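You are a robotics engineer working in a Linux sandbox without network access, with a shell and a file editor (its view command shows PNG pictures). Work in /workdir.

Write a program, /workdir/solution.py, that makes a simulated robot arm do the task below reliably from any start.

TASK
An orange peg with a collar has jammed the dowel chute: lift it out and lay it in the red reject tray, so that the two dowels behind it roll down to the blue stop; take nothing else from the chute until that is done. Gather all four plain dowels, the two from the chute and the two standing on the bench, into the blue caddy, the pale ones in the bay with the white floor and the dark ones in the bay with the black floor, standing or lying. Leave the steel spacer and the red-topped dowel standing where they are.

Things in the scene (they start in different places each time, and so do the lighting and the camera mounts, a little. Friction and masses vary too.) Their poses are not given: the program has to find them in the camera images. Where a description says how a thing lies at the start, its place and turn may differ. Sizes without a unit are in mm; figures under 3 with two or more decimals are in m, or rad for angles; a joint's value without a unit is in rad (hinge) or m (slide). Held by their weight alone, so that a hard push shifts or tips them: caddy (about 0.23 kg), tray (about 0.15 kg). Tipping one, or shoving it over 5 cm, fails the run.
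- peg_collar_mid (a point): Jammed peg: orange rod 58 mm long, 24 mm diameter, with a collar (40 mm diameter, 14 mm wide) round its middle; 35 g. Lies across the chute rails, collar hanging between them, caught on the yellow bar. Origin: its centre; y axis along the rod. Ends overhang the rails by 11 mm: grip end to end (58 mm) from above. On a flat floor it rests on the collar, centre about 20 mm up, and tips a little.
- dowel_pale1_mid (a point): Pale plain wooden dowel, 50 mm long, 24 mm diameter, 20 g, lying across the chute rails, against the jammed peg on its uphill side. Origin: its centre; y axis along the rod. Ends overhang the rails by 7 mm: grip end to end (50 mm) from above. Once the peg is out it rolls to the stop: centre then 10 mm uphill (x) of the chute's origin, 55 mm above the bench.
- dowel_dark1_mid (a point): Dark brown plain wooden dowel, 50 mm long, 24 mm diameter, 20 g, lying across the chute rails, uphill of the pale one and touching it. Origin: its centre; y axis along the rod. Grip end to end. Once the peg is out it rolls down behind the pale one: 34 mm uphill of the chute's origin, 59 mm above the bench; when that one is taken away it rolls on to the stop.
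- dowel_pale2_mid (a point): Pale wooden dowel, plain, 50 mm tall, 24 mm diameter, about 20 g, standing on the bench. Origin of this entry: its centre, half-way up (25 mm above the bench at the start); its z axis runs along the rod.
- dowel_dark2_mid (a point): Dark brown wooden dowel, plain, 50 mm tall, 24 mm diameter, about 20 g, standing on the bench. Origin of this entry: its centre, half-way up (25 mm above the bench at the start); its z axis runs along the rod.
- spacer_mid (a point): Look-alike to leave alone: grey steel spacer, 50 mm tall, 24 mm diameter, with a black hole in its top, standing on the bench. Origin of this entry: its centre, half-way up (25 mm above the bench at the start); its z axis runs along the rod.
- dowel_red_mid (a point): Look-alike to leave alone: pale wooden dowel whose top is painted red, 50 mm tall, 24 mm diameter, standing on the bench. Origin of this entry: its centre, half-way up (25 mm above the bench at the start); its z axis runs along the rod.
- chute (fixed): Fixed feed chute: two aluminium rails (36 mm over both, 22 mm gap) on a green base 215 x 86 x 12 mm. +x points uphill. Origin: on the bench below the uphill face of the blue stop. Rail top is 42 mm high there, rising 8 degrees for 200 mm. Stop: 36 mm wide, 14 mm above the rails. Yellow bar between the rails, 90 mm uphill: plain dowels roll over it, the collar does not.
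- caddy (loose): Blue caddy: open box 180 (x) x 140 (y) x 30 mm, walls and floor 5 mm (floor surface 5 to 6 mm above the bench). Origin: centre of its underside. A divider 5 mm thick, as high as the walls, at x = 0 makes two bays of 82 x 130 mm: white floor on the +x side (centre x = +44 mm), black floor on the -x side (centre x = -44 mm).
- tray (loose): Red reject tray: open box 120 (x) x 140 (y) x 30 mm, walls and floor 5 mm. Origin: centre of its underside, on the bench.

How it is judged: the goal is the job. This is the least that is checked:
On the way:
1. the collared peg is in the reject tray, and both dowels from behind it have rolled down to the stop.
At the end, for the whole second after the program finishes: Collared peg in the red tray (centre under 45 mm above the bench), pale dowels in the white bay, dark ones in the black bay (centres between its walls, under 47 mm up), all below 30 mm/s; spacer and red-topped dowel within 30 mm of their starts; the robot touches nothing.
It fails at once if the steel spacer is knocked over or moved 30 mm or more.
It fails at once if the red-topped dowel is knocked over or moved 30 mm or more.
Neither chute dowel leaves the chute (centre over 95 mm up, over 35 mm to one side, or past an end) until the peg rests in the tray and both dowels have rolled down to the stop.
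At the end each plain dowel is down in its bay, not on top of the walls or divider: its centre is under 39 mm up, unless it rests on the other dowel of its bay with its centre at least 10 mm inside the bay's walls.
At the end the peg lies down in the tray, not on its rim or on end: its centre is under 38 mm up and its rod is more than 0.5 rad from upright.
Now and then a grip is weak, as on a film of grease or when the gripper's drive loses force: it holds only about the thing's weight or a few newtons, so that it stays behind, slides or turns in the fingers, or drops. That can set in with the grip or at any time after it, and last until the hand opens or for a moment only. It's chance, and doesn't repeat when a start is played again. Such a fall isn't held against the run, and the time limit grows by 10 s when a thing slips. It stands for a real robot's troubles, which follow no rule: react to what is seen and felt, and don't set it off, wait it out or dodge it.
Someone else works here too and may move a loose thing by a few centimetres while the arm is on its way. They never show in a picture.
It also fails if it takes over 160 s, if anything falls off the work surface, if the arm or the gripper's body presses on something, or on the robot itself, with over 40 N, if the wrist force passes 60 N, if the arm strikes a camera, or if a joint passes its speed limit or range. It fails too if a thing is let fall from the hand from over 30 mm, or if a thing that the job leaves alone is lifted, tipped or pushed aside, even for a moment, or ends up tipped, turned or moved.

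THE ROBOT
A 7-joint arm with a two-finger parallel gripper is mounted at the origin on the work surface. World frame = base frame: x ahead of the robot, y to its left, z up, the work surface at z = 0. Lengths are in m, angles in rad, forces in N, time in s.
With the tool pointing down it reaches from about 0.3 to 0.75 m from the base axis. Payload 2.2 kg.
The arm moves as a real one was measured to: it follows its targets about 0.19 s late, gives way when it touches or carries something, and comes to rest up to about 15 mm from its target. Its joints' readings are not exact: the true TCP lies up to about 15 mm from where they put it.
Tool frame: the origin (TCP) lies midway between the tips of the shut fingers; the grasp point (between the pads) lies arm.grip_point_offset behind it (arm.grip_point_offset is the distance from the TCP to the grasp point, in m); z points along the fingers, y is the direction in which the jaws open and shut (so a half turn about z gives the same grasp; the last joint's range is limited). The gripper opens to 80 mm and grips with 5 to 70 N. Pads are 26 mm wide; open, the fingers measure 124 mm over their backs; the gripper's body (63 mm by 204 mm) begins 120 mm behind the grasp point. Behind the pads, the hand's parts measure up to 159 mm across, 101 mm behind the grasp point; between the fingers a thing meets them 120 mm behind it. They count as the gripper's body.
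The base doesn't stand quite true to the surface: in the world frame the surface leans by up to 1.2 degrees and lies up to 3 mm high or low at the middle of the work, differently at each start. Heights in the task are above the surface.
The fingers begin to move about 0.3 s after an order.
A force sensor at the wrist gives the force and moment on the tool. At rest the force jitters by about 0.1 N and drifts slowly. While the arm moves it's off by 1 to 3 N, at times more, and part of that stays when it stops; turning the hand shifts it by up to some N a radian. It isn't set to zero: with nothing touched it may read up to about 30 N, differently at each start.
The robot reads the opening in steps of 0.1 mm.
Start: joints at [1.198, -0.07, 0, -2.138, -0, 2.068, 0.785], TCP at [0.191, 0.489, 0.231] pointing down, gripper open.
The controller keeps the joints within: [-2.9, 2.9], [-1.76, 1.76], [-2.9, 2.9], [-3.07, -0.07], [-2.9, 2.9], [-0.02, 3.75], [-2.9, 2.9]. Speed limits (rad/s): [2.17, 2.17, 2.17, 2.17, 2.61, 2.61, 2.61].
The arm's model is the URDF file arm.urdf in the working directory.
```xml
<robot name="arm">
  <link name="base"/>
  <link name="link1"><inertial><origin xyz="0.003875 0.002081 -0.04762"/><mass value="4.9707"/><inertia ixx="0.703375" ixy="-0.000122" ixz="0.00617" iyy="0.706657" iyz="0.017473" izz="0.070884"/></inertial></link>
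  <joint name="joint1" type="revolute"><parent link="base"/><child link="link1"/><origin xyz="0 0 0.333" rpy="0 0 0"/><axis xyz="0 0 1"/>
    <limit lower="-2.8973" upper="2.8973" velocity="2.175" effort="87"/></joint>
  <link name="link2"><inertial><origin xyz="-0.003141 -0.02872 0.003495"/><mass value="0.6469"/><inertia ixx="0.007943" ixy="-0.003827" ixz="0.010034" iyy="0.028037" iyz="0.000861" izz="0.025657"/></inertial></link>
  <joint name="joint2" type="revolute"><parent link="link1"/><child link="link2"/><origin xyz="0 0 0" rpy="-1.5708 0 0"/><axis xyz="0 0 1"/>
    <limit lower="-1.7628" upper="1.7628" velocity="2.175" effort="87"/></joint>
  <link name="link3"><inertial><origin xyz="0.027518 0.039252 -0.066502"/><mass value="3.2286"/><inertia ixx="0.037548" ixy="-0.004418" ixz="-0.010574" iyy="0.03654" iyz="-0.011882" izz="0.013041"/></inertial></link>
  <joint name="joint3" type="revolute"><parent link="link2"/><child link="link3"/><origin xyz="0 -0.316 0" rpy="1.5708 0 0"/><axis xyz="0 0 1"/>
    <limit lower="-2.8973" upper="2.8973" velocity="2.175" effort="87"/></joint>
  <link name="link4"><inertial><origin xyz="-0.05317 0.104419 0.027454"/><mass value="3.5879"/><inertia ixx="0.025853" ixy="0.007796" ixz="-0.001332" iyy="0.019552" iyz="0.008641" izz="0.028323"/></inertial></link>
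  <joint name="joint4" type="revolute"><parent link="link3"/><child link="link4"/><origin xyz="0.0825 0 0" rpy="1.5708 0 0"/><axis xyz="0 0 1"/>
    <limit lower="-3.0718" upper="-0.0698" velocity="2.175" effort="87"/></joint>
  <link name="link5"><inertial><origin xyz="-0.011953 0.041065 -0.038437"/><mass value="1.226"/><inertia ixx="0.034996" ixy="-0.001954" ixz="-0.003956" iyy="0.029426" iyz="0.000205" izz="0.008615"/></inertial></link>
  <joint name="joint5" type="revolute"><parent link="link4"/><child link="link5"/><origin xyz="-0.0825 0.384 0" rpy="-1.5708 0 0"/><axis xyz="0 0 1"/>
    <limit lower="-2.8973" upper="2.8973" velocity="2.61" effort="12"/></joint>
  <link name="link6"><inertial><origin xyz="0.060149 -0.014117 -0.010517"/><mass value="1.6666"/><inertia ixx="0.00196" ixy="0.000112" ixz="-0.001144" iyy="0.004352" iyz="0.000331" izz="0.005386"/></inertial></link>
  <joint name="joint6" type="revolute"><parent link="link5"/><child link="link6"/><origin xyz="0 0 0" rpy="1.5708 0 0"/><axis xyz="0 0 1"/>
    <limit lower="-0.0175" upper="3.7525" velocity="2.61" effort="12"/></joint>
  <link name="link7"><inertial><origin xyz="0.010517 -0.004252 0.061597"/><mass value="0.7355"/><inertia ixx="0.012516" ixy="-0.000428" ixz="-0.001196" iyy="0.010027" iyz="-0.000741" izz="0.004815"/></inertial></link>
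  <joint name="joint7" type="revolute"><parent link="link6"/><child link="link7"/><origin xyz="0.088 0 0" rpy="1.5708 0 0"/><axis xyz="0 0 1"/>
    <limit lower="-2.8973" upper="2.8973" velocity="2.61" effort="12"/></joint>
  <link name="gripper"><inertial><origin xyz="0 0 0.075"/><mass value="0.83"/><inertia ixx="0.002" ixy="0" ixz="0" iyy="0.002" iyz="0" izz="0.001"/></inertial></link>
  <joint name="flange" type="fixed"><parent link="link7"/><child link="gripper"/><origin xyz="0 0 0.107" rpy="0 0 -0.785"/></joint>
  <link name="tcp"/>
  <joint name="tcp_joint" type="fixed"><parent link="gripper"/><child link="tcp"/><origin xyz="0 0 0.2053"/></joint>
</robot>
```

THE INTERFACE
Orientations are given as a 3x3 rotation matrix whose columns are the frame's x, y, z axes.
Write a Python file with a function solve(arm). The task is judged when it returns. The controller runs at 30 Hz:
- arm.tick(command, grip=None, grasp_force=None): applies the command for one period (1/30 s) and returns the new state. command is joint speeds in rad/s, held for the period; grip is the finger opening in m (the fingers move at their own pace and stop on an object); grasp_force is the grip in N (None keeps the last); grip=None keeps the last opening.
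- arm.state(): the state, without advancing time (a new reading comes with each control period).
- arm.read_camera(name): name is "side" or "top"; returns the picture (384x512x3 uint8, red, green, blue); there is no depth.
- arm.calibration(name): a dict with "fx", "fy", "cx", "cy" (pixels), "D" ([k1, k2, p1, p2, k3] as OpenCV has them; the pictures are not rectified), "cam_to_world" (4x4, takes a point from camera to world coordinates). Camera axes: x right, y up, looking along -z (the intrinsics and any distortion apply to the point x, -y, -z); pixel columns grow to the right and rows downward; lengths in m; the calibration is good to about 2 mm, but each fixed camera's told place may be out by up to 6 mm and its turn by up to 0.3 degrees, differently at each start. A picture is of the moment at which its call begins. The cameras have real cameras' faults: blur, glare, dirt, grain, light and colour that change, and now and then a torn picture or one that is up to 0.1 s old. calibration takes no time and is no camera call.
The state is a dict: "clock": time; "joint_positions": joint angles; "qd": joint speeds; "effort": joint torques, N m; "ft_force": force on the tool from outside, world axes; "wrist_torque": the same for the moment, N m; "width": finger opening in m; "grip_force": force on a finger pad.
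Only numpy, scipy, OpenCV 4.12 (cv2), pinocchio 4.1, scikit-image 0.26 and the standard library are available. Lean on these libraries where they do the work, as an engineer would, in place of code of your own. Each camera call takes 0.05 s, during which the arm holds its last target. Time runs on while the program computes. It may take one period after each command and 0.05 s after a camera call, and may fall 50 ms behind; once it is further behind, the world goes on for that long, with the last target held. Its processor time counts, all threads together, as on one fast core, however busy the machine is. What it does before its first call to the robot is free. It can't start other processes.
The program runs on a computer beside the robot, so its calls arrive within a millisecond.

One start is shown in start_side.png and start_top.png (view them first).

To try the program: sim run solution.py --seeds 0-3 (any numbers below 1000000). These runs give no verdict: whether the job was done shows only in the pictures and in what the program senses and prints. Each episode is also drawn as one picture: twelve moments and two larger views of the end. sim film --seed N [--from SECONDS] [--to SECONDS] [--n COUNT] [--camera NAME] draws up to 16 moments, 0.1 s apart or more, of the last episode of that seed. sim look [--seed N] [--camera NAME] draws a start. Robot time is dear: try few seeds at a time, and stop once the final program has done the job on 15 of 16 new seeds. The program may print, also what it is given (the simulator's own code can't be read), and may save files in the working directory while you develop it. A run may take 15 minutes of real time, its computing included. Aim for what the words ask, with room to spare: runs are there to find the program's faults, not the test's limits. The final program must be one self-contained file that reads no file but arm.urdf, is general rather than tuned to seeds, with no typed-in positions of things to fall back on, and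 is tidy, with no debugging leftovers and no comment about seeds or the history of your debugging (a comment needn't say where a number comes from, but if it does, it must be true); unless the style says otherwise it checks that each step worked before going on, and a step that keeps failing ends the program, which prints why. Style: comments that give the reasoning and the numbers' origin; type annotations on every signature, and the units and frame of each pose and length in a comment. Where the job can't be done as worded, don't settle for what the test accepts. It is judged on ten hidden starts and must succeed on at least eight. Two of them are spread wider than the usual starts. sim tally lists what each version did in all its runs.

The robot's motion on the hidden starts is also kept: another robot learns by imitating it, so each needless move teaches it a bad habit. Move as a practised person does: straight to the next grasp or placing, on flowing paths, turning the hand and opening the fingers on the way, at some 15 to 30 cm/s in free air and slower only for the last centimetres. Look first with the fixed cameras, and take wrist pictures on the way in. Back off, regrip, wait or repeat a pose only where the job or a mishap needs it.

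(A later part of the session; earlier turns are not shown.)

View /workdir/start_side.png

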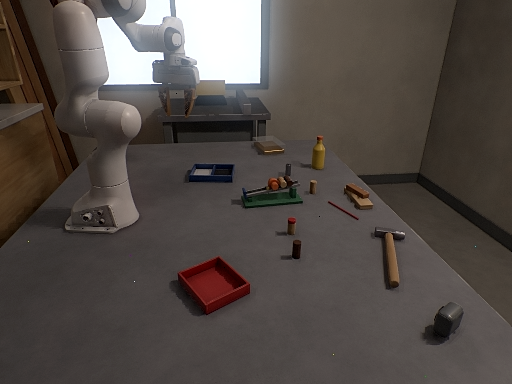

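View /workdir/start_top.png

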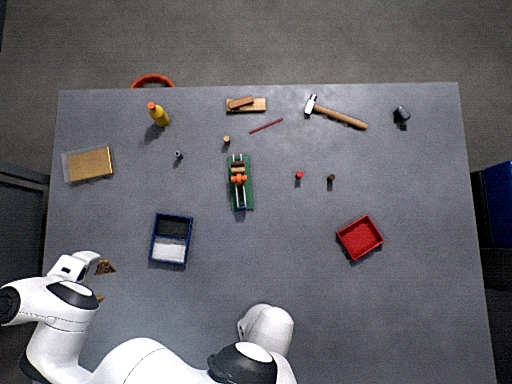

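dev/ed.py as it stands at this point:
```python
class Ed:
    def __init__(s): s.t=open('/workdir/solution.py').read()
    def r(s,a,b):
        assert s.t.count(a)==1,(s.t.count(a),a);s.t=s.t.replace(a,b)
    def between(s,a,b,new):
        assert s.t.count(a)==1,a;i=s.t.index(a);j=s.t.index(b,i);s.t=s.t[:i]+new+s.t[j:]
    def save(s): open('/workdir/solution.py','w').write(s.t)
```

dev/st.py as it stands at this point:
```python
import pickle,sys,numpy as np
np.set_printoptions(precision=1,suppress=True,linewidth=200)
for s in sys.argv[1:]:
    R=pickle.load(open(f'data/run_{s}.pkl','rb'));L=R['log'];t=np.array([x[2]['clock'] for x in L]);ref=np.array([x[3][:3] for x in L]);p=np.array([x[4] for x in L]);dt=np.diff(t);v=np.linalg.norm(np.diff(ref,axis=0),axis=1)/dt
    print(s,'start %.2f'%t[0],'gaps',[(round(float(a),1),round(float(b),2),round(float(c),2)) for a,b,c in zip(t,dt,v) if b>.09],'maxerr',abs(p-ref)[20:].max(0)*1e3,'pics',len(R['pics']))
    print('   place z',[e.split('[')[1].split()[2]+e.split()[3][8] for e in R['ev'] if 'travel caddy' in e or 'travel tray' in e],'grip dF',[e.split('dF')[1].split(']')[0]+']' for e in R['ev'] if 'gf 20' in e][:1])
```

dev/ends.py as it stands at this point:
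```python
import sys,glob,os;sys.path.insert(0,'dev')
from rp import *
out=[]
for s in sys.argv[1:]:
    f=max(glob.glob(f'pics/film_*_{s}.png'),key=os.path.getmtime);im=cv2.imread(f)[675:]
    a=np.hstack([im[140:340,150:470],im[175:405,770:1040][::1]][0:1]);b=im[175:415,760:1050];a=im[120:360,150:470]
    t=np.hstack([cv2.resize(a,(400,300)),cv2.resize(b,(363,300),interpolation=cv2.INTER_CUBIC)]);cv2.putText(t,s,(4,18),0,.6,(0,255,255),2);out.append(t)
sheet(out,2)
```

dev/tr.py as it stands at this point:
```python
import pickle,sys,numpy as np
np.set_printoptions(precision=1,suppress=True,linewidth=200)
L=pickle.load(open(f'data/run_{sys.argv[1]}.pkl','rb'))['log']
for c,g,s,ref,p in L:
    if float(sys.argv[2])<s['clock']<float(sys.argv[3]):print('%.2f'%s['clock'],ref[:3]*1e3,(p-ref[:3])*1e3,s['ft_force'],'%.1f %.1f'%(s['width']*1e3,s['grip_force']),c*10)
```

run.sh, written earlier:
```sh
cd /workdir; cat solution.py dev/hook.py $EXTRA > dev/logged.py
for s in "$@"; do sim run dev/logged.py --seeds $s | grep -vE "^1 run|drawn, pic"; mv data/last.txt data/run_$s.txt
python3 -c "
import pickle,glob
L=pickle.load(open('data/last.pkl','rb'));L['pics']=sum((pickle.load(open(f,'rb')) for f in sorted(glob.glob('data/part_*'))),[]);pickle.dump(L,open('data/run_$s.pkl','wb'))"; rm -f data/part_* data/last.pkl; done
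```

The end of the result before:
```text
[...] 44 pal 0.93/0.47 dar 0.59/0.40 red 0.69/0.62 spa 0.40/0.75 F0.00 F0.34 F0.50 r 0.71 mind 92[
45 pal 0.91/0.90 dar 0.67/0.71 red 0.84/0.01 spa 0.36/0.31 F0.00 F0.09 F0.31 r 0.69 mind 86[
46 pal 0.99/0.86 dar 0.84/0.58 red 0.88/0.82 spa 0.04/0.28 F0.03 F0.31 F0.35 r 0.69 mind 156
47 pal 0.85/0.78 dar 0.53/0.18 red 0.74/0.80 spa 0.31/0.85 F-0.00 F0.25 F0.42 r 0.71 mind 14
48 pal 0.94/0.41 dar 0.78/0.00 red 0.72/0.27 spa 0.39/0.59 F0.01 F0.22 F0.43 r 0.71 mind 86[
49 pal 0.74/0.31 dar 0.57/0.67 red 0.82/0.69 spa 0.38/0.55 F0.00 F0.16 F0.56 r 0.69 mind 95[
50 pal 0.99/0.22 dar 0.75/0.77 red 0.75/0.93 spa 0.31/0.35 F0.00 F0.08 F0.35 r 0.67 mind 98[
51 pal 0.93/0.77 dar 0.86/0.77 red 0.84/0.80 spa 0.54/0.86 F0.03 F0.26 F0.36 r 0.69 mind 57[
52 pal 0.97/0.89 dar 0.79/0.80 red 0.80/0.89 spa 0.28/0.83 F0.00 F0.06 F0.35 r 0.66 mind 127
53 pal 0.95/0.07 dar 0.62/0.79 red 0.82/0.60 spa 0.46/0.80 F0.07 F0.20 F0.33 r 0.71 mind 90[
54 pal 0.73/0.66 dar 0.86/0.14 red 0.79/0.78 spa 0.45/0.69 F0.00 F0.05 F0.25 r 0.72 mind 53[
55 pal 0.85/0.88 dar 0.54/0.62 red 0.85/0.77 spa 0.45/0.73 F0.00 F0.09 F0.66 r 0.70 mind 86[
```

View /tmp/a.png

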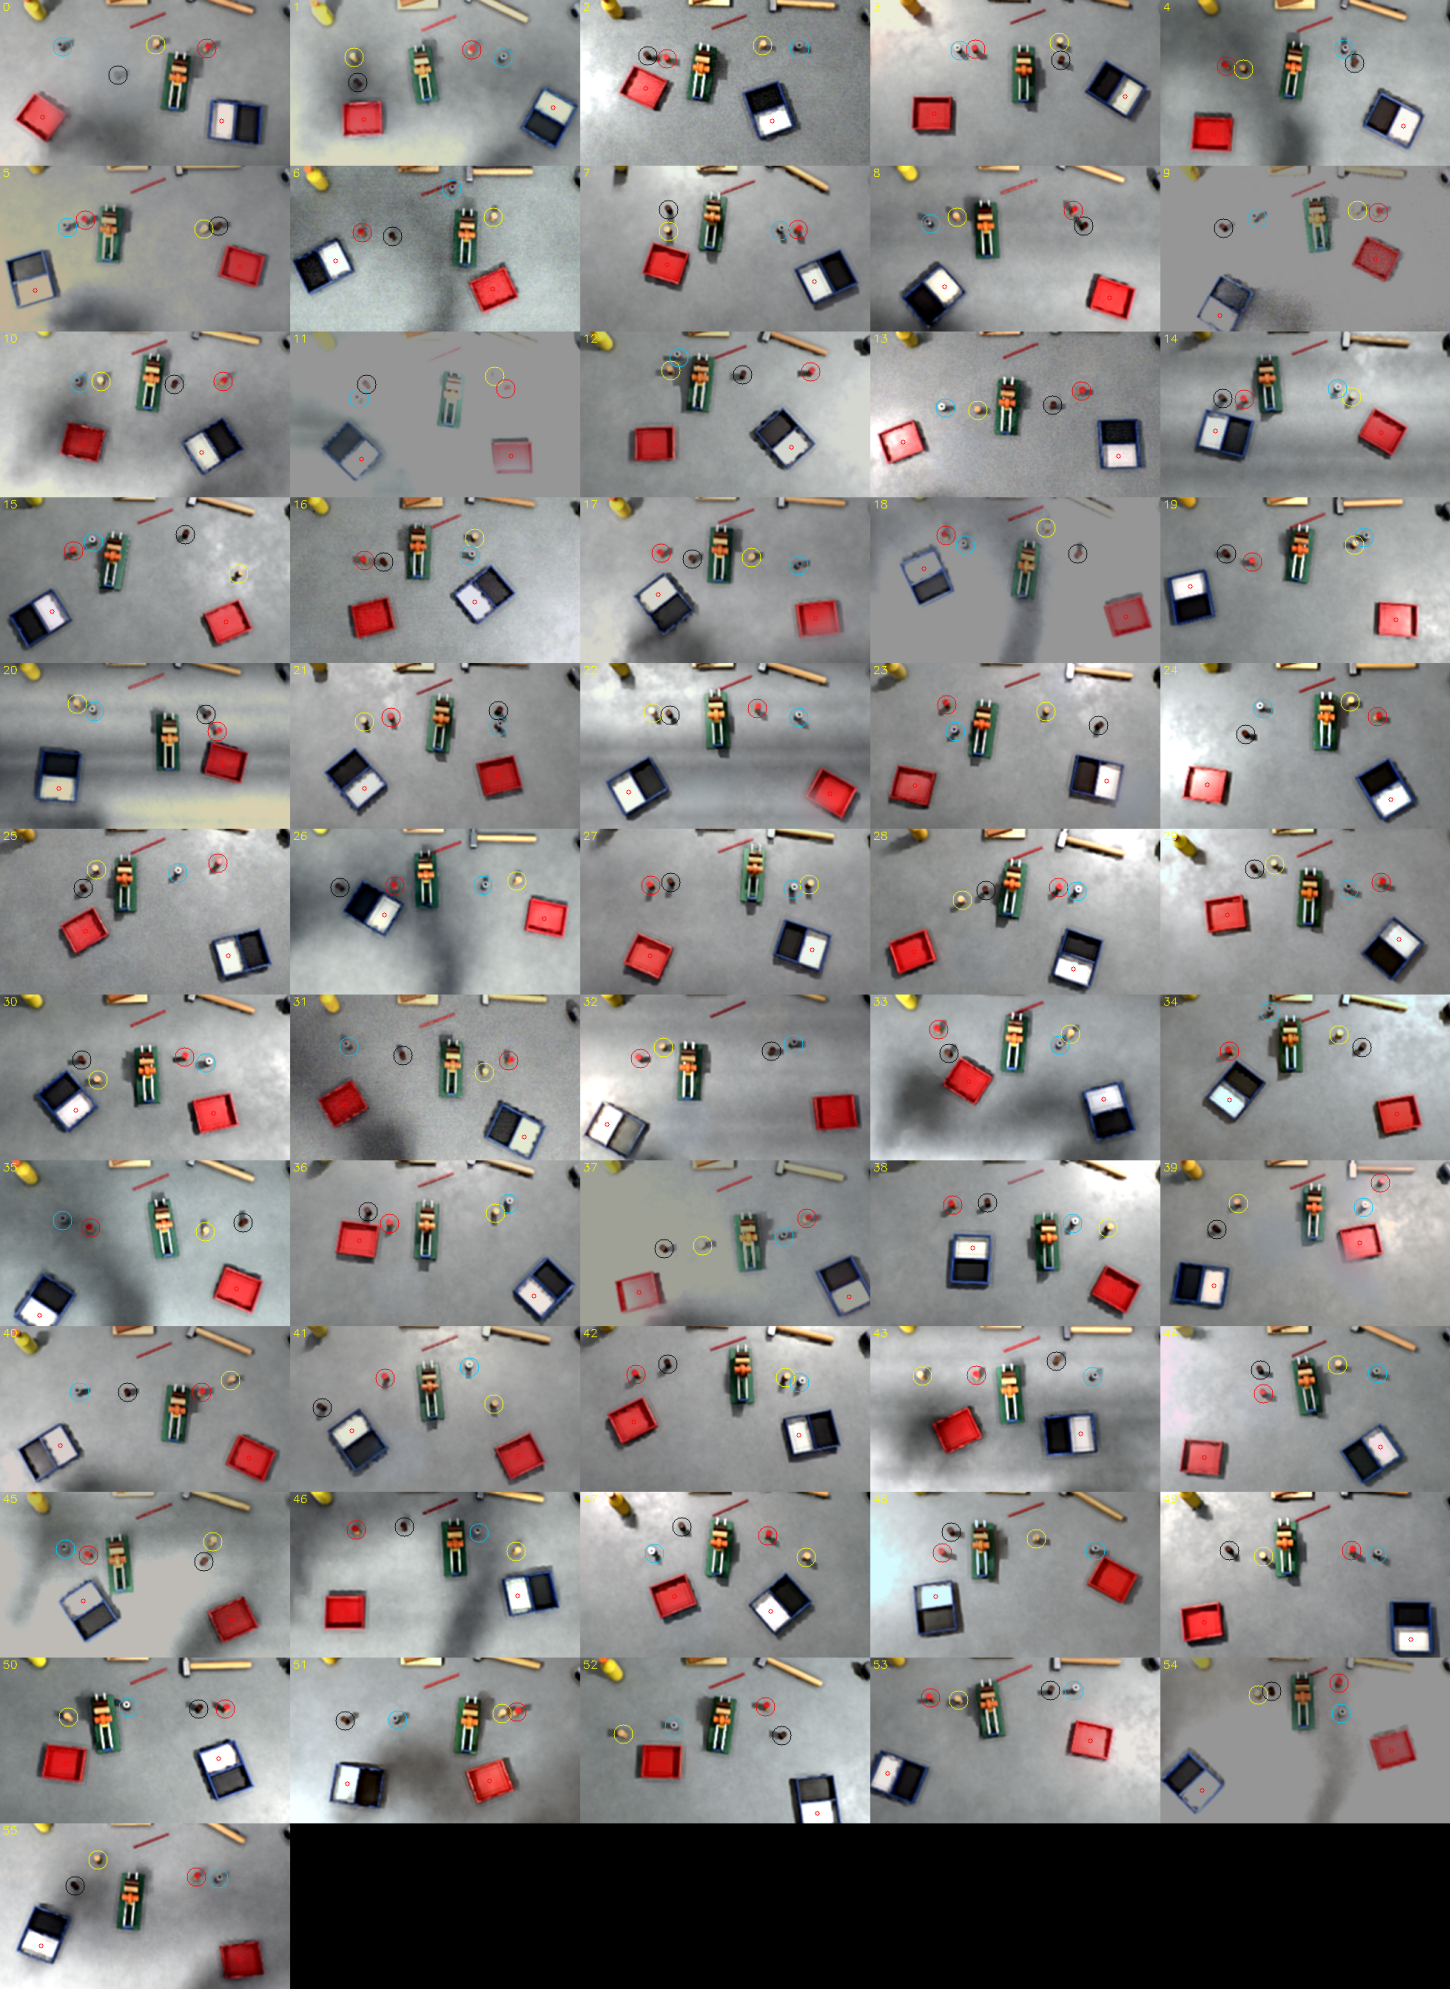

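```bash
cd /workdir; python3 - <<'E'
import sys;sys.path.insert(0,'dev')
from ed import Ed
e=Ed()
e.r("        masked = self.masked(views, [thing], None if is_box else thing.position)\n","        on_bench = is_box or (thing.standing and not self.floor_at(thing.position))\n        masked = self.masked(views, [thing], None if on_bench else thing.position)\n")
e.r("if thing.standing and not self.floor_at(thing.position) else thing.model","if on_bench else thing.model")
e.r('''        match = search(masked, model, [nudged(thing.pose, (0, 0, 0), (0, 0, yaw)) for yaw in yaws], grid(0.072, 0.003))
''','''        match = search(masked, model, [nudged(thing.pose, (0, 0, 0), (0, 0, yaw)) for yaw in yaws],
                       grid(0.072, 0.003))
        shifted = distance(match.pose, thing.pose) > 0.008
''')
e.r("(distance(match.pose, thing.pose) > 0.008 or match.quality","(shifted or match.quality")
e.r("        if match.quality < GOOD_MATCH:\n            return None","        if match.quality < GOOD_MATCH * (1.5 if shifted else 1):  # a surprise takes more evidence\n            return None")
e.save()
E
cat > dev/shift.py <<'E'
_tr=Job.travel;_dn=set()
def _t(s,aim,w):
    k=(w,s.held)
    if k not in _dn and (w.standing or (w.kind=='caddy' and s.held.kind=='pale')):
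        _dn.add(k);a=np.random.default_rng().uniform(0,6.28);s.scene.move(w,nudged(w.pose,(.03*np.cos(a),.03*np.sin(a),0),(0,0,.15)));print('[test shift of %s at %.1f]'%(w.kind,s.robot.now))
    return _tr(s,aim,w)
Job.travel=_t
E
sh dev/run.sh 19 51; EXTRA=dev/shift.py sh dev/run.sh 22 24; python3 dev/st.py 19 51 22 24; python3 dev/ends.py 19 51 22 24; python3 dev/tr.py 19 10 11.3
```

View /tmp/a.png

```text
seed 19: ran (41.65 s, 1.33 s of it while the program computed)
  peaks (forces smoothed over 0.04 s; joint_speed as a share of its limit): {'wrist_N': 5.67, 'joint_speed': 0.4}
  printed:
    Done: the peg is in the tray and the four dowels are in their bays.
seed 51: ran (40.78 s, 1.77 s of it while the program computed)
  peaks (forces smoothed over 0.04 s; joint_speed as a share of its limit): {'wrist_N': 5.61, 'joint_speed': 0.55}
  printed:
    Done: the peg is in the tray and the four dowels are in their bays.
seed 22: ran (39.28 s, 1.73 s of it while the program computed)
  peaks (forces smoothed over 0.04 s; joint_speed as a share of its limit): {'wrist_N': 6.27, 'joint_speed': 0.63}
  printed:
    The pale dowel has moved by 7 mm.
    [test shift of caddy at 19.3]
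    The caddy has moved by 30 mm.
    [test shift of pale at 22.5]
    The pale dowel has moved by 29 mm.
    [test shift of caddy at 25.8]
    The caddy has moved by 30 mm.
    [test shift of dark at 29.5]
    The dark dowel has moved by 33 mm.
    Done: the peg is in the tray and the four dowels are in their bays.
seed 24: ran (42.49 s, 1.54 s of it while the program computed)
  peaks (forces smoothed over 0.04 s; joint_speed as a share of its limit): {'wrist_N': 7.1, 'joint_speed': 0.49}; upsets: ['tray was moved 35 mm at 2.0 s']
  printed:
    The tray has moved by 35 mm.
    The grip on the dark dowel went slack; gripping again.
    [test shift of caddy at 20.0]
    The caddy has moved by 29 mm.
    [test shift of pale at 23.2]
    The pale dowel has moved by 30 mm.
    [test shift of caddy at 26.8]
    The caddy has moved by 30 mm.
    [test shift of dark at 30.6]
    The dark dowel has moved by 30 mm.
    Done: the peg is in the tray and the four dowels are in their bays.
19 start 1.23 gaps [] maxerr [6.5 3.8 5.1] pics 77
   place z ['12.5T', '7.8T', '8.4T', '21.4T', '19.6T'] grip dF [' [0.3 0.1 0.2]']
51 start 1.20 gaps [] maxerr [6.  3.5 5.3] pics 73
   place z ['10.5T', '7.6T', '7.6T', '18.5T', '20.9T'] grip dF [' [ 0.1 -0.1  0.5]']
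22 start 1.23 gaps [] maxerr [4.4 9.1 6.8] pics 71
   place z ['12.5T', '8.7T', '9.6T', '22.3A', '21.2T'] grip dF [' [0.3 0.6 0.4]']
24 start 1.24 gaps [] maxerr [6.3 4.5 5. ] pics 75
   place z ['14.5T', '51.4L', '7.1T', '6.6T', '19.4A', '18.9T'] grip dF [' [-0.1  0.   1.1]']
10.03 [ 411.  -305.9   84.5] [ 1.6 -1.3  0.9] [-4.2 -9.8  9.2] 79.9 0.0 [ 5.2 -1.1 -0.1 -0.4 -0.1 -0.9  5.4]
10.06 [ 415.  -298.1   85.3] [ 1.3 -1.2  0.5] [ -4.  -10.2   9. ] 80.0 0.0 [ 5.3 -0.9 -0.  -0.1 -0.1 -1.1  5.4]
10.09 [ 419.1 -290.2   86.1] [ 1.1 -1.   0.1] [-4.6 -9.7 10.5] 80.0 0.0 [ 5.4 -0.7 -0.   0.1 -0.1 -1.2  5.5]
10.12 [ 423.3 -282.3   86.8] [ 1.  -0.7 -0.3] [ -5.4 -10.6  10.6] 80.0 0.0 [ 5.4 -0.6 -0.   0.3 -0.1 -1.2  5.5]
10.16 [ 427.4 -274.3   87.5] [ 1.  -0.4 -0.6] [ -5.2 -10.1   9.9] 80.0 0.0 [ 5.3 -0.4 -0.   0.6 -0.1 -1.3  5.4]
10.19 [ 431.5 -266.3   88.2] [ 1.1 -0.1 -0.8] [-4.9 -9.8  9.9] 80.0 0.0 [ 5.3 -0.1 -0.   0.9 -0.1 -1.4  5.4]
10.22 [ 435.7 -258.4   88.9] [ 1.3  0.2 -0.9] [ -5.5 -10.2   9.9] 80.0 0.0 [ 5.3  0.2 -0.   1.3 -0.1 -1.5  5.4]
10.26 [ 439.8 -250.4   89.6] [ 1.4  0.4 -1. ] [ -5.4 -10.1   9. ] 80.0 0.0 [ 5.2  0.5 -0.   1.8 -0.1 -1.6  5.4]
10.29 [ 443.9 -242.4   90.3] [ 1.5  0.7 -1. ] [ -4.6 -10.1   9.3] 80.0 0.0 [ 9.2  1.7 -0.   3.6 -0.2 -2.5  9.4]
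10.38 [ 454.3 -222.5   92. ] [ 1.2  1.4 -1.1] [ -3.7 -10.1   9.4] 80.0 0.0 [ 9.1  2.4 -0.   3.8 -0.2 -1.7  9.3]
10.41 [ 458.4 -214.6   92.7] [ 0.9  1.8 -1.2] [-2.5 -9.3  8.9] 80.0 0.0 [ 5.1  1.6 -0.   2.4 -0.1 -0.9  5.2]
10.44 [ 462.5 -206.6   93.4] [ 0.5  1.8 -1.3] [ -3.  -10.2  10.2] 80.0 0.0 [ 5.1  1.7 -0.   2.4 -0.1 -0.9  5.2]
10.47 [ 466.7 -198.6   94.1] [-0.   1.6 -1.4] [-4.4 -9.5  9.6] 80.0 0.0 [ 5.2  1.6 -0.   2.5 -0.1 -1.   5.5]
10.51 [ 470.8 -190.7   94.8] [-0.4  1.4 -1.4] [-3.9 -9.1  8.8] 80.0 0.0 [ 5.3  1.4 -0.   2.4 -0.2 -1.1  5.4]
10.54 [ 475.  -182.7   95.5] [-0.7  1.1 -1.3] [-4.1 -9.6  9.4] 80.0 0.0 [ 5.2  1.3 -0.   2.4 -0.2 -1.1  5.4]
10.57 [ 479.1 -174.8   96.2] [-0.9  0.8 -1. ] [-4.1 -9.4  9.7] 80.0 0.0 [ 5.2  1.4 -0.   2.5 -0.2 -1.1  5.4]
10.61 [ 483.2 -166.8   97. ] [-1.1  0.6 -0.6] [-4.7 -9.6  9.3] 80.0 0.0 [ 5.2  1.5 -0.   2.6 -0.2 -1.1  5.3]
10.64 [ 487.4 -158.8   97.7] [-1.2  0.5 -0.1] [-4.  -9.1  9.9] 80.0 0.0 [ 5.1  1.7  0.   2.8 -0.2 -1.1  5.2]
10.68 [ 491.5 -150.9   98.4] [-1.2  0.4  0.5] [-4.6 -9.4  9.7] 80.0 0.0 [ 5.1  1.9  0.   2.9 -0.2 -1.1  5.2]
10.71 [ 495.6 -142.9   99.1] [-1.1  0.4  1.1] [-4.7 -9.5  9.2] 80.0 0.0 [ 5.   2.   0.   3.1 -0.2 -1.1  5.1]
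10.74 [ 499.8 -134.9   99.8] [-1.   0.5  1.6] [-3.8 -9.4  9.2] 80.0 0.0 [ 4.9  2.2  0.   3.2 -0.2 -1.1  5. ]
10.78 [ 503.9 -127.   100.5] [-0.9  0.7  1.9] [-3.6 -8.9  9.6] 80.0 0.0 [ 8.5  3.9  0.   5.9 -0.2 -2.1  8.6]
10.86 [ 514.2 -107.1  102.2] [-0.4  1.4  2.3] [-3.7 -9.7  9. ] 80.0 0.0 [ 8.2  4.4  0.   6.3 -0.3 -2.1  8.4]
10.89 [518.4 -99.1 102.8] [-0.2  1.8  2.2] [-3.3 -7.9 10.4] 80.0 0.0 [ 4.5  2.6  0.   3.8 -0.2 -1.2  4.6]
10.93 [522.5 -91.1 103.4] [-0.2  1.9  2. ] [-3.3 -9.8  9.1] 80.0 0.0 [ 4.4  2.8  0.   3.9 -0.2 -1.2  4.6]
10.96 [526.6 -83.2 103.9] [-0.4  1.9  1.6] [ -4.2 -10.4   9.9] 80.0 0.0 [ 4.3  2.8 -0.   4.  -0.2 -1.2  4.6]
10.99 [530.8 -75.2 104.4] [-0.5  1.7  1.3] [ -4.1 -10.4   9.4] 80.0 0.0 [ 4.1  3.  -0.   3.9 -0.2 -0.9  4.2]
11.03 [534.9 -67.2 104.8] [-0.6  1.6  0.9] [-4.4 -9.7 10.2] 80.0 0.0 [ 3.8  3.  -0.   3.7 -0.1 -0.7  4. ]
11.06 [539.  -59.3 105.1] [-0.7  1.4  0.5] [-4.3 -9.2 10. ] 80.0 0.0 [ 3.5  2.9  0.   3.3 -0.1 -0.3  3.6]
11.09 [543.1 -51.4 105.4] [-0.8  1.1  0.2] [-4.6 -9.7 10.4] 80.0 0.0 [ 2.9  3.   0.   2.6 -0.   0.6  3. ]
11.12 [547.1 -43.7 105.4] [-0.7  1.  -0.1] [-4.1 -8.9 10. ] 80.0 0.0 [ 2.8  2.8  0.1  2.1 -0.   1.8  2.8]
11.16 [551.  -36.3 105.2] [-0.6  0.8 -0.4] [ -3.6 -10.1  10.6] 80.0 0.0 [2.  2.9 0.1 0.6 0.  4.9 2.1]
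11.19 [554.7 -29.2 104.6] [-0.5  0.7 -0.5] [-3.1 -8.6 10.8] 80.0 0.0 [1.8 2.7 0.1 0.1 0.1 5.2 1.8]
11.22 [558.1 -22.6 103.7] [-0.1  0.7 -0.6] [-3.1 -8.9 11.3] 80.0 0.0 [1.6 2.4 0.1 0.5 0.1 2.7 1.5]
11.26 [561.2 -16.6 102.3] [-0.1  0.8 -0.6] [-3.1 -8.3 11.3] 80.0 0.0 [ 0.6  2.2  0.1 -0.4  0.1  2.7  0.6]
11.29 [564.  -11.3 100.5] [-0.3  1.  -0.6] [-2.3 -8.2 10.7] 80.0 0.0 [ 1.3  3.3  0.3 -0.7  0.4  4.6  1.1]
```

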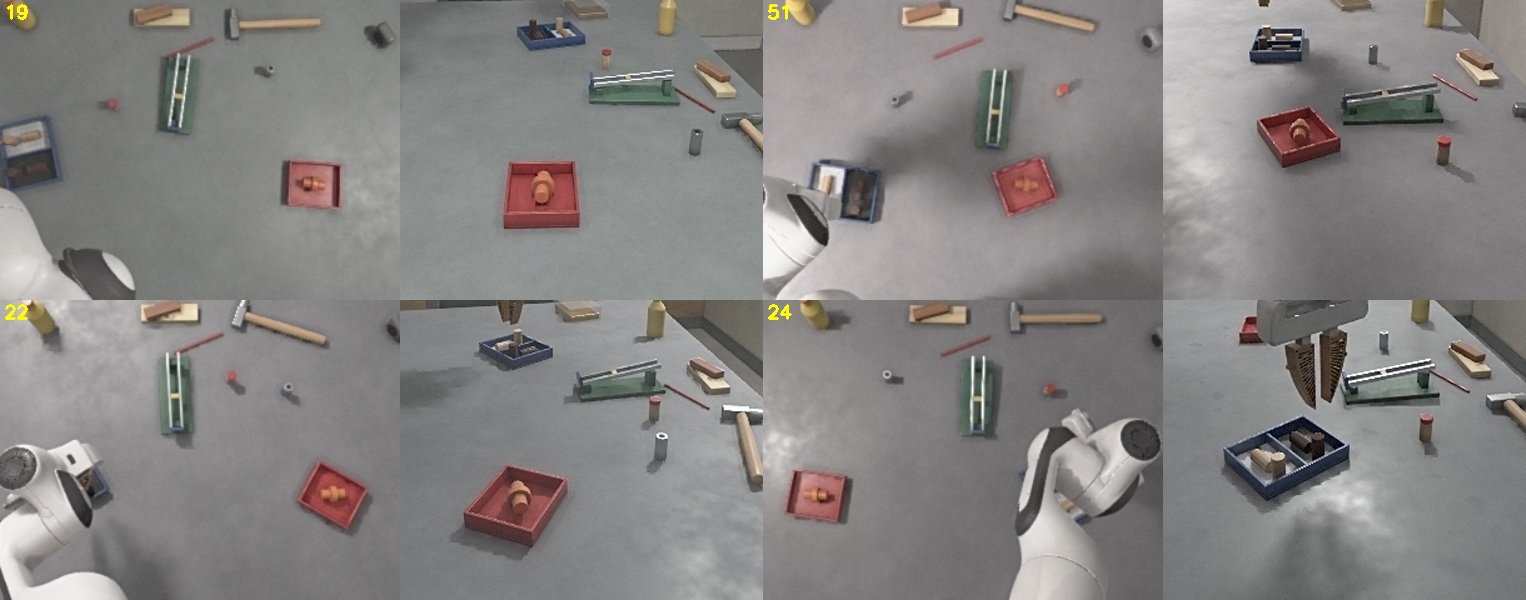

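```bash
cd /workdir; awk '$1>24 && $1<30' data/run_22.txt | cut -c1-130; sed -n '1,175p;262,305p' solution.py; sed -n '/^class Course/,/^# -* planning/p' solution.py; python3 - <<'E'
import ast,re
s=open('solution.py').read();t=ast.parse(s)
for n in ast.walk(t):
    if isinstance(n,ast.FunctionDef):
        if n.returns is None or any(a.annotation is None and a.arg!='self' for a in n.args.args):print('unannotated',n.name)
    names=[n.name] if isinstance(n,(ast.FunctionDef,ast.ClassDef)) else [(a.asname or a.name) for a in n.names] if isinstance(n,(ast.Import,ast.ImportFrom)) else [n.id] if isinstance(n,ast.Name) and isinstance(n.ctx,ast.Store) else []
    for x in names:
        if len(re.findall(r'\b'+x+r'\b',s))<2:print('unused',x)
print([i+1 for i,l in enumerate(s.splitlines()) if len(l)>120])
E
```

```text
24.02      sight top link6 [ 0.7 -0.2  0.1] -> [ 0.7 -0.2  0.2] tcp corr [-11.3   0.9  -3.2] 0.0015
24.10     follow pale ['top'] [-0.7 -0.1  0. ]
24.50      sight side tcp [-0.4 -0.3 -0.7] -> [-0.2 -0.4 -0.2] tcp corr [-11.1   2.7  -4.2] 0.001
24.58     follow pale ['side'] None
25.02 travel pale Outcome.ARRIVED [650.4 276.8  21.2 -63.6] goal [651.1 276.1  17. ]
25.05      sight top link6 [ 1.7 -0.5  0.3] -> [ 1.5 -0.2  0.2] tcp corr [-11.5   2.8  -3.9] 0.0015
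25.25     follow caddy ['top', 'side'] [-1.  -0.5  0. ]
25.82  fingers 21.6 gf 20.0 dF [0.2 0.  0.2] [650.1 275.8  18.5]
26.40     follow caddy ['side'] [  4.9 -29.8   0. ]
26.52     follow caddy ['side'] [  4.9 -29.9   0. ]
27.17     follow caddy ['side'] [-0.1 -2.2  0. ]
27.60      sight top link6 [-0.2  0.3 -0. ] -> [-0.1  0.3 -0. ] tcp corr [-11.3   0.2  -3.6] 0.0015
27.68     follow caddy ['top'] None
28.17     follow caddy ['side'] [-0.6 -0.7  0. ]
29.03 travel caddy Outcome.ARRIVED [387.9 384.9  22.3  26.6] goal [387.2 384.2  17.6]
29.07      sight top link6 [ 0.7 -0.3  0.1] -> [ 0.6 -0.3  0.2] tcp corr [-11.2  -2.2  -2.8] 0.0015
29.27     follow caddy ['top', 'side'] [ 0.3 -0.5  0. ]
29.30     follow dark ['top', 'side'] [ 0.4 -0.1  0. ]
29.47  fingers 29.7 gf 0.0 dF [ 0.1 -0.5 -1.6] [386.8 383.7  20.5]
"""Clear the jammed dowel chute and sort the plain dowels into the caddy.

Things are found by drawing a model of each into the two fixed cameras' pictures
and moving it until it fits. The hand is sighted in the same pictures as it works,
which takes out the errors of the joint readings and of the cameras' told poses.

Units are m, rad, s and N unless a comment says otherwise. Frames:
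  base   the robot's own frame, in which the URDF and the cameras' poses are given;
  bench  nearly the base frame, but with z = 0 on the leaning work surface.
A "pose" is a 4x4 matrix from a thing's own frame to the bench frame. A "spot" is
(x, y, z, yaw) of the downward-pointing TCP in the bench frame, yaw being the heading
of the tool's x axis. Pixels are (column, row) in the undistorted picture.
Sizes come from the task's description unless they are marked as measured.
"""
from __future__ import annotations

from collections import Counter, deque
from collections.abc import Callable, Sequence
from dataclasses import dataclass
from enum import Enum, auto
from functools import cache
from itertools import combinations, cycle, product
from typing import Any

import cv2
import numpy as np
import pinocchio as pin
from scipy.optimize import least_squares
from scipy.spatial import ConvexHull
from scipy.spatial.distance import cdist

Array = np.ndarray
Window = tuple[int, int, int, int]  # left, top, right, bottom, in pixels


class JobFailed(Exception):
    """A step keeps failing; the message says which."""


# ------------------------------------------------------------------ geometry

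RADIUS = 0.012          # of every rod, m
COLLAR_RADIUS = 0.020   # m
WALL = 0.005            # thickness of the boxes' walls and floors, m
RIM = 0.030             # height of the boxes, m
CHUTE_BASE = 0.012      # height of the green base, m
SLOPE = np.radians(8)   # of the rails
RAIL_HEIGHT = 0.042     # at the stop, m
RAIL_LENGTH = 0.200     # m
JAM = 0.1065            # the jammed peg's distance up the rails from the stop, m, measured


def make_pose(position: Sequence[float], turn: Sequence[float] = (0, 0, 0)) -> Array:
    """4x4 transform from a position (m) and a rotation vector (rad)."""
    pose = np.eye(4)
    pose[:3, :3] = pin.exp3(np.array(turn, float))
    pose[:3, 3] = position
    return pose


def transform(pose: Array, points: Array | Sequence[float]) -> Array:
    """Take points (m) from a thing's own frame to the frame its pose is given in."""
    return np.asarray(points) @ pose[:3, :3].T + pose[:3, 3]


def nudged(pose: Array, shift: Sequence[float], turn: Sequence[float] = (0, 0, 0)) -> Array:
    """A pose shifted (m) and turned (rotation vector, rad) about its origin, in bench axes."""
    result = make_pose(pose[:3, 3] + shift, turn)
    result[:3, :3] = result[:3, :3] @ pose[:3, :3]
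    return result


def distance(a: Array, b: Array) -> float:
    """Between the origins of two poses, m."""
    return float(np.linalg.norm(a[:3, 3] - b[:3, 3]))


def heading(pose: Array) -> float:
    """Yaw of a pose's x axis, rad."""
    return float(np.arctan2(pose[1, 0], pose[0, 0]))


def ramp(value: Array | float, zero: float, one: float) -> Array:
    """A soft threshold: 0 at `zero`, 1 at `one`, constant beyond them."""
    return np.clip((value - zero) / (one - zero), 0, 1)


RAILS = make_pose((0, 0, RAIL_HEIGHT), (0, -SLOPE, 0))  # x up the rail tops -> chute frame
UPRIGHT = make_pose((0, 0, 0), (np.pi / 2, 0, 0))       # stands a rod (own y axis) on end


@dataclass
class Solid:
    """A convex part of one colour: corners (m) and face planes in its owner's frame."""

    paint: str
    corners: Array
    planes: Array

    def moved(self, pose: Array) -> Solid:
        return Solid(self.paint, transform(pose, self.corners), self.planes @ np.linalg.inv(pose))


def hull(paint: str, corners: Sequence[Sequence[float]]) -> Solid:
    points = np.array(corners, float)
    return Solid(paint, points, np.unique(ConvexHull(points).equations.round(7), axis=0))


def block(paint: str, xs: Sequence[float], ys: Sequence[float], zs: Sequence[float]) -> Solid:
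    """A box between the given limits (m) on each axis."""
    return hull(paint, list(product(xs, ys, zs)))


def rod(paint: str, radius: float, ends: Sequence[float]) -> Solid:
    """A cylinder along y between the given ends (m)."""
    angles = np.linspace(0, 2 * np.pi, 16, endpoint=False)
    return hull(paint, [(radius * np.cos(a), y, radius * np.sin(a)) for a in angles for y in ends])


def walls(paint: str, x: float, y: float) -> list[Solid]:
    """The four walls of an open box with half sizes x and y (m)."""
    return [wall for s in (-1, 1) for wall in (
        block(paint, (s * x, s * (x - WALL)), (-y, y), (0, RIM)),
        block(paint, (-x, x), (s * y, s * (y - WALL)), (0, RIM)))]


# Every rod has its origin at its centre and its y axis along it.
MODELS = {
    "peg": [rod("orange", RADIUS, (-0.029, 0.029)), rod("collar", COLLAR_RADIUS, (-0.007, 0.007))],
    "pale": [rod("pale", RADIUS, (-0.025, 0.025))],
    "dark": [rod("dark", RADIUS, (-0.025, 0.025))],
    "spacer": [rod("steel", RADIUS, (-0.025, 0.025)), rod("hole", 0.006, (0.02, 0.0255))],
    "red-top": [rod("pale", RADIUS, (-0.025, 0.015)), rod("red", RADIUS, (0.015, 0.025))],
    "tray": walls("red", 0.06, 0.07) + [block("floor", (-0.055, 0.055), (-0.065, 0.065), (0, WALL))],
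    "caddy": walls("blue", 0.09, 0.07) + [
        block("blue", (-WALL / 2, WALL / 2), (-0.065, 0.065), (0, RIM)),
        block("white", (0, 0.085), (-0.065, 0.065), (0, WALL)),
        block("black", (-0.085, 0), (-0.065, 0.065), (0, WALL))],
    # The base's offset, the posts and the parts' thicknesses are estimated from pictures.
    "chute": [
        block("green", (-0.008, 0.207), (-0.043, 0.043), (0, CHUTE_BASE)),
        block("post", (0.007, 0.023), (-0.018, 0.018), (CHUTE_BASE, 0.030)),
        block("post", (0.171, 0.187), (-0.018, 0.018), (CHUTE_BASE, 0.055)),
        block("rail", (0, RAIL_LENGTH), (0.011, 0.018), (-0.009, 0)).moved(RAILS),
        block("rail", (0, RAIL_LENGTH), (-0.018, -0.011), (-0.009, 0)).moved(RAILS),
        block("bar", (0.082, 0.090), (-0.011, 0.011), (-0.008, -0.001)).moved(RAILS),
        block("stop", (-0.006, 0), (-0.018, 0.018), (-0.014, 0.014)).moved(RAILS)],
}

# On the bare bench a dark dowel is better told by its dimness than by its colour.
ON_BENCH = MODELS | {"dark": [rod("dim", RADIUS, (-0.025, 0.025))]}

# The dark cap on the wrist shows to the top camera when the arm hides the fingers.
# Its size and its pose in the URDF's link6 frame are measured from pictures.
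CAP = [rod("cap rim", 0.033, (-0.0005, 0)), rod("cap", 0.029, (0, 0.0002))]
CAP_MOUNT = make_pose((0.0895, 0.071, 0.0045), (0, 0, -0.18))
HAND_BODY = block("body", (-0.034, 0.034), (-0.104, 0.104), (-0.135, -0.22))  # tool frame, a little over size
PAD = 0.0125  # half a finger's width, m, measured
# A finger's thickness (second row) against the distance from its tip, m, measured.
FINGER_TAPER = ((0, 0.038, 0.080, 0.120), (0.0015, 0.0215, 0.036, 0.039))
FINGER = hull("finger", [(x, y, -back) for back, thick in zip(*FINGER_TAPER)
                         for x in (-PAD, PAD) for y in (0.001, thick)])


def fingers(width: float) -> list[Solid]:
    """Both fingers in the tool frame at an opening (m)."""
    return [FINGER.moved(make_pose((0, width / 2, 0))),
            FINGER.moved(make_pose((0, -width / 2, 0), (0, 0, np.pi)))]


# ------------------------------------------------------------------- cameras

LENS_BLUR = 0.7  # sigma of a View's blur, pixels, measured
REACH = (0.26, 0.79)  # from the base axis, m: the stated reach with some allowance
FAR = 0.95  # from the base axis, m: the look-alikes need not stand within reach
    that a paint's colour and shading under any light are a linear mix of them.
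    """
    faces, nearness = cast(camera, model, pose, window, fine)
    paints = np.array([""] + [solid.paint for solid in model for _ in solid.planes])
    table = np.vstack([np.zeros(3)] + [solid.planes[:, :3] for solid in model])
    table = np.c_[np.ones(len(table)), table].astype(np.float32)
    size = (window[2] - window[0], window[3] - window[1])

    def shrink(image: Array) -> Array:
        return blur(cv2.resize(image, size, interpolation=cv2.INTER_AREA), LENS_BLUR)

    layers = {paint: shrink(np.take(table * (paints == paint)[:, None], faces, axis=0))
              for paint in dict.fromkeys(solid.paint for solid in model)}
    return layers, shrink(nearness)


# How each paint looks once the bench is grey: soft bands (begins, full, full, ends) of hue in
# degrees, of saturation and of brightness, and the chroma at which it counts in full.
# The bands are set wide round values measured in pictures, as glare washes colours out.
ANY = (-99, -98, 998, 999)
LOOKS = {
    "green": ((85, 110, 175, 195), (0.05, 0.16, 2, 3), ANY, 0.05),
    "blue": ((185, 200, 250, 280), (0.10, 0.30, 2, 3), ANY, 0.15),
    "red": ((-40, -22, 6, 13), (0.08, 0.30, 2, 3), (0.15, 0.45, 8, 9), 0.2),
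    "orange": ((6, 12, 36, 60), (0.36, 0.58, 2, 3), (0.35, 0.60, 8, 9), 0.5),
    "pale": ((14, 23, 50, 70), (0.07, 0.24, 0.75, 0.98), (0.32, 0.58, 8, 9), 0.25),
    "dark": ((-3, 7, 23, 34), (0.05, 0.18, 0.8, 1.05), (-2, -1, 0.75, 1.1), 0.28),
    "dim": ((-25, 0, 26, 44), (0.07, 0.20, 2, 3), (-2, -1, 0.55, 0.9), 0.04),
    "steel": (ANY, (-2, -1, 0.2, 0.4), (-2, -1, 0.65, 0.92), 0),
    "finger": ((8, 18, 45, 60), (0.12, 0.35, 2, 3), ANY, 0.05),
    "cap": (ANY, (-2, -1, 0.3, 0.5), (-2, -1, 0.5, 1.5), 0),
}
LOOKS |= {"floor": LOOKS["red"], "collar": LOOKS["orange"], "cap rim": LOOKS["cap"], "hole": LOOKS["steel"]}


class View:
    """One picture, undistorted and scaled so that the bench is a grey of brightness 1."""

    BENCH = np.mgrid[0.3:0.75:16j, -0.5:0.5:24j, 0:1].reshape(3, -1).T  # points in reach, bench frame, m

    def __init__(self, camera: Camera, picture: Array, past_arm: Array, past_fingers: Array) -> None:
        """`past_arm` and `past_fingers` are 0 where those parts of the robot show, else 1."""
        self.camera, self.past_arm, self.past_robot = camera, past_arm, past_arm * past_fingers
        image = blur(cv2.remap(picture, *camera.maps, cv2.INTER_LINEAR).astype(np.float32), 0.6)
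class Course:
    """Timed straight legs between spots, smoothed by a moving average that rounds the corners."""

    BLEND = 0.7  # length of the average, s
    AGES = np.linspace(0, BLEND, 35)
    WEIGHTS = np.hanning(35) / np.hanning(35).sum()
    TURN_RATE = 1.2  # rad/s, under half the wrist's limit as the base's turn may add to it

    def __init__(self, now: float, spot: Array) -> None:
        self.times, self.spots = [now], [spot]

    def unsmoothed(self, time: Array | float) -> Array:
        return np.array([np.interp(time, self.times, column) for column in np.transpose(self.spots)])

    def at(self, time: float) -> Array:
        return self.unsmoothed(time - self.AGES) @ self.WEIGHTS

    def divert(self, now: float, legs: Sequence[tuple[Array, float]]) -> None:
        """Replace what is left of the course by legs of (spot, speed in m/s)."""
        past = [time for time in self.times if now - self.BLEND < time < now]
        times = [now - self.BLEND, *past, now]
        self.times, self.spots = times, [self.unsmoothed(time) for time in times]
        for spot, speed in legs:
            change = spot - self.spots[-1]
            duration = max(np.linalg.norm(change[:3]) / speed, abs(change[3]) / self.TURN_RATE, 1e-6)
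            self.times.append(self.times[-1] + duration)
            self.spots.append(spot)

    @property
    def end(self) -> float:
        return self.times[-1] + self.BLEND


class Robot:
    """The arm, its hand and its cameras."""

    # A model of the servo, scaled to fit recorded motion: after a delay, the arm is drawn to its
    # target by springs and dampers at the joints and at the flange, against dry friction. SI units.
    DELAY = 0.11
    JOINT_SPRING, FLANGE_SPRING = np.diag([40, 30, 50, 25, 35, 25, 10]), np.diag([500] * 3 + [19] * 3)
    JOINT_DAMPER, FLANGE_DAMPER = np.diag([4.7, 7, 5.9, 5.9, 3.5, 2.3, 1.2]), np.diag([43] * 3 + [2.3] * 3)
    ROTOR_INERTIA = np.diag([0.1] * 5 + [0.03] * 2)
    FRICTION = np.array([1.0, 1.2, 0.8, 0.7, 0.8, 0.8, 0.35])
    GAIN, INTEGRAL_GAIN = 0.5, 2.5  # feedback on what is left, kept low because of the delay
    # Capsules that cover the arm in pictures: a URDF frame, both ends in it and the radius, m.
    LIMBS = (("base", (-0.03, 0, 0), (0, 0, 0.33), 0.11),
             ("link2", (0, 0, -0.06), (0, 0, 0.06), 0.08),
             ("link2", (0, 0, 0), (0, -0.3, 0), 0.08),
             ("link4", (0, 0, -0.05), (0, 0, 0.05), 0.08),
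             ("link4", (-0.06, 0.03, 0), (-0.08, 0.38, 0), 0.07),
             ("link5", (0, 0.06, -0.2), (0, 0.08, 0), 0.06),
             ("link6", (0, 0, 0), (0.088, 0, 0), 0.06),
             ("link7", (0, 0, -0.04), (0, 0, 0.12), 0.06),
             ("gripper", (0, -0.06, -0.02), (0, 0.06, -0.02), 0.055))

    def __init__(self, arm: Any) -> None:
        self.kinematics = Kinematics()
        self.arm = arm
        self.cameras = {name: Camera(name, arm.calibration(name)) for name in ("top", "side")}
        self.state = arm.state()
        self.opening = 0.080  # ordered, m
        self.course = Course(self.now, self.spot)
        self.target = self.state["joint_positions"].copy()
        self.wanted = deque([np.r_[self.now - PERIOD, self.target]], maxlen=8)  # rows of time, joints
        self.integral = np.zeros(7)
        self.lifts: deque[float] = deque(maxlen=15)  # the last half second's upward force on the tool, N
        self.eased = np.zeros((2, len(self.kinematics.errors)))

    @property
    def now(self) -> float:
        return self.state["clock"]

    @property
    def tool(self) -> Array:
        """The tool's pose."""
        return self.kinematics.pose(self.state["joint_positions"])

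    @property
    def spot(self) -> Array:
        return np.r_[self.tool[:3, 3], heading(self.tool)]

    def _lead(self, joints: Array, time: float) -> Array:
        """How far (rad) the target must lead the joints for the springs to drive the course's motion."""
        kinematics = self.kinematics
        before, here, after = (self.course.at(time + k * PERIOD) for k in (-1, 0, 1))
        by_spot = kinematics.joint_change(joints)[:, [0, 1, 2, 5]]
        speed = by_spot @ (after - before) / (2 * PERIOD)
        acceleration = by_spot @ (after - 2 * here + before) / PERIOD ** 2
        flange = kinematics.jacobian(joints, "gripper")
        torque = ((pin.crba(kinematics.model, kinematics.data, joints) + self.ROTOR_INERTIA) @ acceleration
                  + (self.JOINT_DAMPER + flange.T @ self.FLANGE_DAMPER @ flange) @ speed
                  + 0.8 * self.FRICTION * np.tanh(speed / 0.04))  # not all of it, as friction varies
        return np.linalg.solve(self.JOINT_SPRING + flange.T @ self.FLANGE_SPRING @ flange, torque)

    def step(self, ahead: float = 0.0) -> None:
        """Follow the course for one period, aiming `ahead` (s) of the clock."""
        self.state = self.arm.state()
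        time = self.now + ahead
        # New error estimates are eased in, so that a sighting never jerks the arm.
        self.eased[0] += 0.3 * (self.kinematics.errors - self.eased[0])
        self.eased[1] += 0.3 * (self.eased[0] - self.eased[1])
        joints = self.kinematics.joints_for(self.course.at(time), self.wanted[-1][1:], self.eased[1])
        self.wanted.append(np.r_[time, joints])
        times, *columns = np.transpose(self.wanted)
        due = [np.interp(self.now - self.DELAY, times, column) for column in columns]
        behind = due - self.state["joint_positions"]
        # Friction is worth up to 30 mrad; more would only press on whatever stops the arm.
        self.integral = np.clip(self.integral + self.INTEGRAL_GAIN * PERIOD * behind, -0.035, 0.035)
        target = joints + self._lead(joints, time) + self.GAIN * behind + self.integral
        command = (target - self.target) / PERIOD
        command /= max(1, np.max(np.abs(command) / (0.8 * self.kinematics.model.velocityLimit)))
        self.target += command * PERIOD
        self.state = self.arm.tick(command, grip=self.opening, grasp_force=GRIP_FORCE)
        self.lifts.append(self.state["ft_force"][2])

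    def run_until(self, time: float) -> None:
        while self.now < time:
            self.step()

    def halt(self) -> None:
        """Stop at the height the hand has reached, rather than the lower one it was heading for."""
        spot = self.course.at(self.now)
        spot[2] = self.spot[2]
        self.course = Course(self.now, spot)
        joints = self.kinematics.joints_for(spot, self.wanted[-1][1:], self.eased[1])
        self.wanted = deque([np.r_[self.now - PERIOD, joints]], maxlen=8)

    def look(self, name: str, pictures: int = 1) -> View:
        """A view with the robot marked; the median of several pictures is free of tears and most grain."""
        shots = [self.arm.read_camera(name) for _ in range(pictures)]
        picture = shots[0] if pictures == 1 else np.sort(shots, axis=0)[pictures // 2]
        camera = self.cameras[name]
        past_arm, past_fingers = np.ones((2, *picture.shape[:2]), np.float32)
        for frame, *local_ends, radius in self.LIMBS:
            ends = transform(self.kinematics.pose(self.state["joint_positions"], frame), local_ends)
            thickness = int(2 * radius * camera.matrix[0, 0] / camera.depth(ends).mean())
            cv2.polylines(past_arm, [camera.project(ends).round().astype(np.int32)], False, 0, thickness)
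        for mask, solids in ((past_arm, [HAND_BODY]), (past_fingers, fingers(self.state["width"]))):
            for solid in solids:
                outline = cv2.convexHull(camera.project(transform(self.tool, solid.corners)).round().astype(np.int32))
                cv2.fillConvexPoly(mask, outline, 0)
                # Until it has been sighted the hand may be several pixels from where it is drawn.
                cv2.polylines(mask, [outline], True, 0, 2 if self.kinematics.sightings or mask is past_arm else 14)
        return View(camera, picture, past_arm, past_fingers)

    def sight_fingers(self, masked: Masked) -> None:
        """Learn from where the fingers show in the view just taken."""
        view, mask = masked
        camera, model = view.camera, fingers(self.state["width"])
        pose = self._locate(masked, model, self.tool)
        if pose is not None:
            tips = camera.project(transform(pose, np.outer((-1, 1), (0, self.state["width"] / 2, 0))))
            tip_shows = any(cv2.getRectSubPix(mask, (5, 5), tuple(tip)).mean() > 0.7 for tip in tips)
            middle = np.array([0, 0, -0.03])  # of what shows, tool frame, m
            self.kinematics.learn(camera, self.state, "tcp", middle, transform(pose, middle),
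                                  (0.002, 0.002) if camera.name == "top" else (0.0008, 0.001 if tip_shows else 0.005))

    def sight_cap(self, view: View) -> None:
        """Learn from where the wrist's cap shows in the top view just taken."""
        expected = self.kinematics.pose(self.state["joint_positions"], "link6") @ CAP_MOUNT
        window = view.camera.window(CAP, expected, 8)
        if np.array_equal(window, np.clip(window, 0, view.camera.SIZE * 2)):
            pose = self._locate((view, np.ones_like(view.past_arm)), CAP, expected)
            if pose is not None:
                self.kinematics.learn(view.camera, self.state, "link6", CAP_MOUNT[:3, 3], pose[:3, 3], (0.001, 0.0015))

    def _locate(self, masked: Masked, model: Sequence[Solid], expected: Array) -> Array | None:
        """A part's pose, shifted across the line of sight to where it shows; None if it doesn't."""
        across = masked[0].camera.to_camera[:2, :3]
        # At first the stated errors of arm and camera may add up; later little is left of them.
        reach = 0.026 if len(self.kinematics.sightings) < 8 else 0.010
        match = search([masked], model, [expected], grid(reach, 0.002)[:, :2] @ across)
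        if match.seen < 0.05 or match.score < 0.25 * match.seen:
            return None
        return fit([masked], model, match.pose, np.c_[0.01 * across, np.zeros((2, 3))], 5)


# ------------------------------------------------------------------ planning
unused annotations
[]
```

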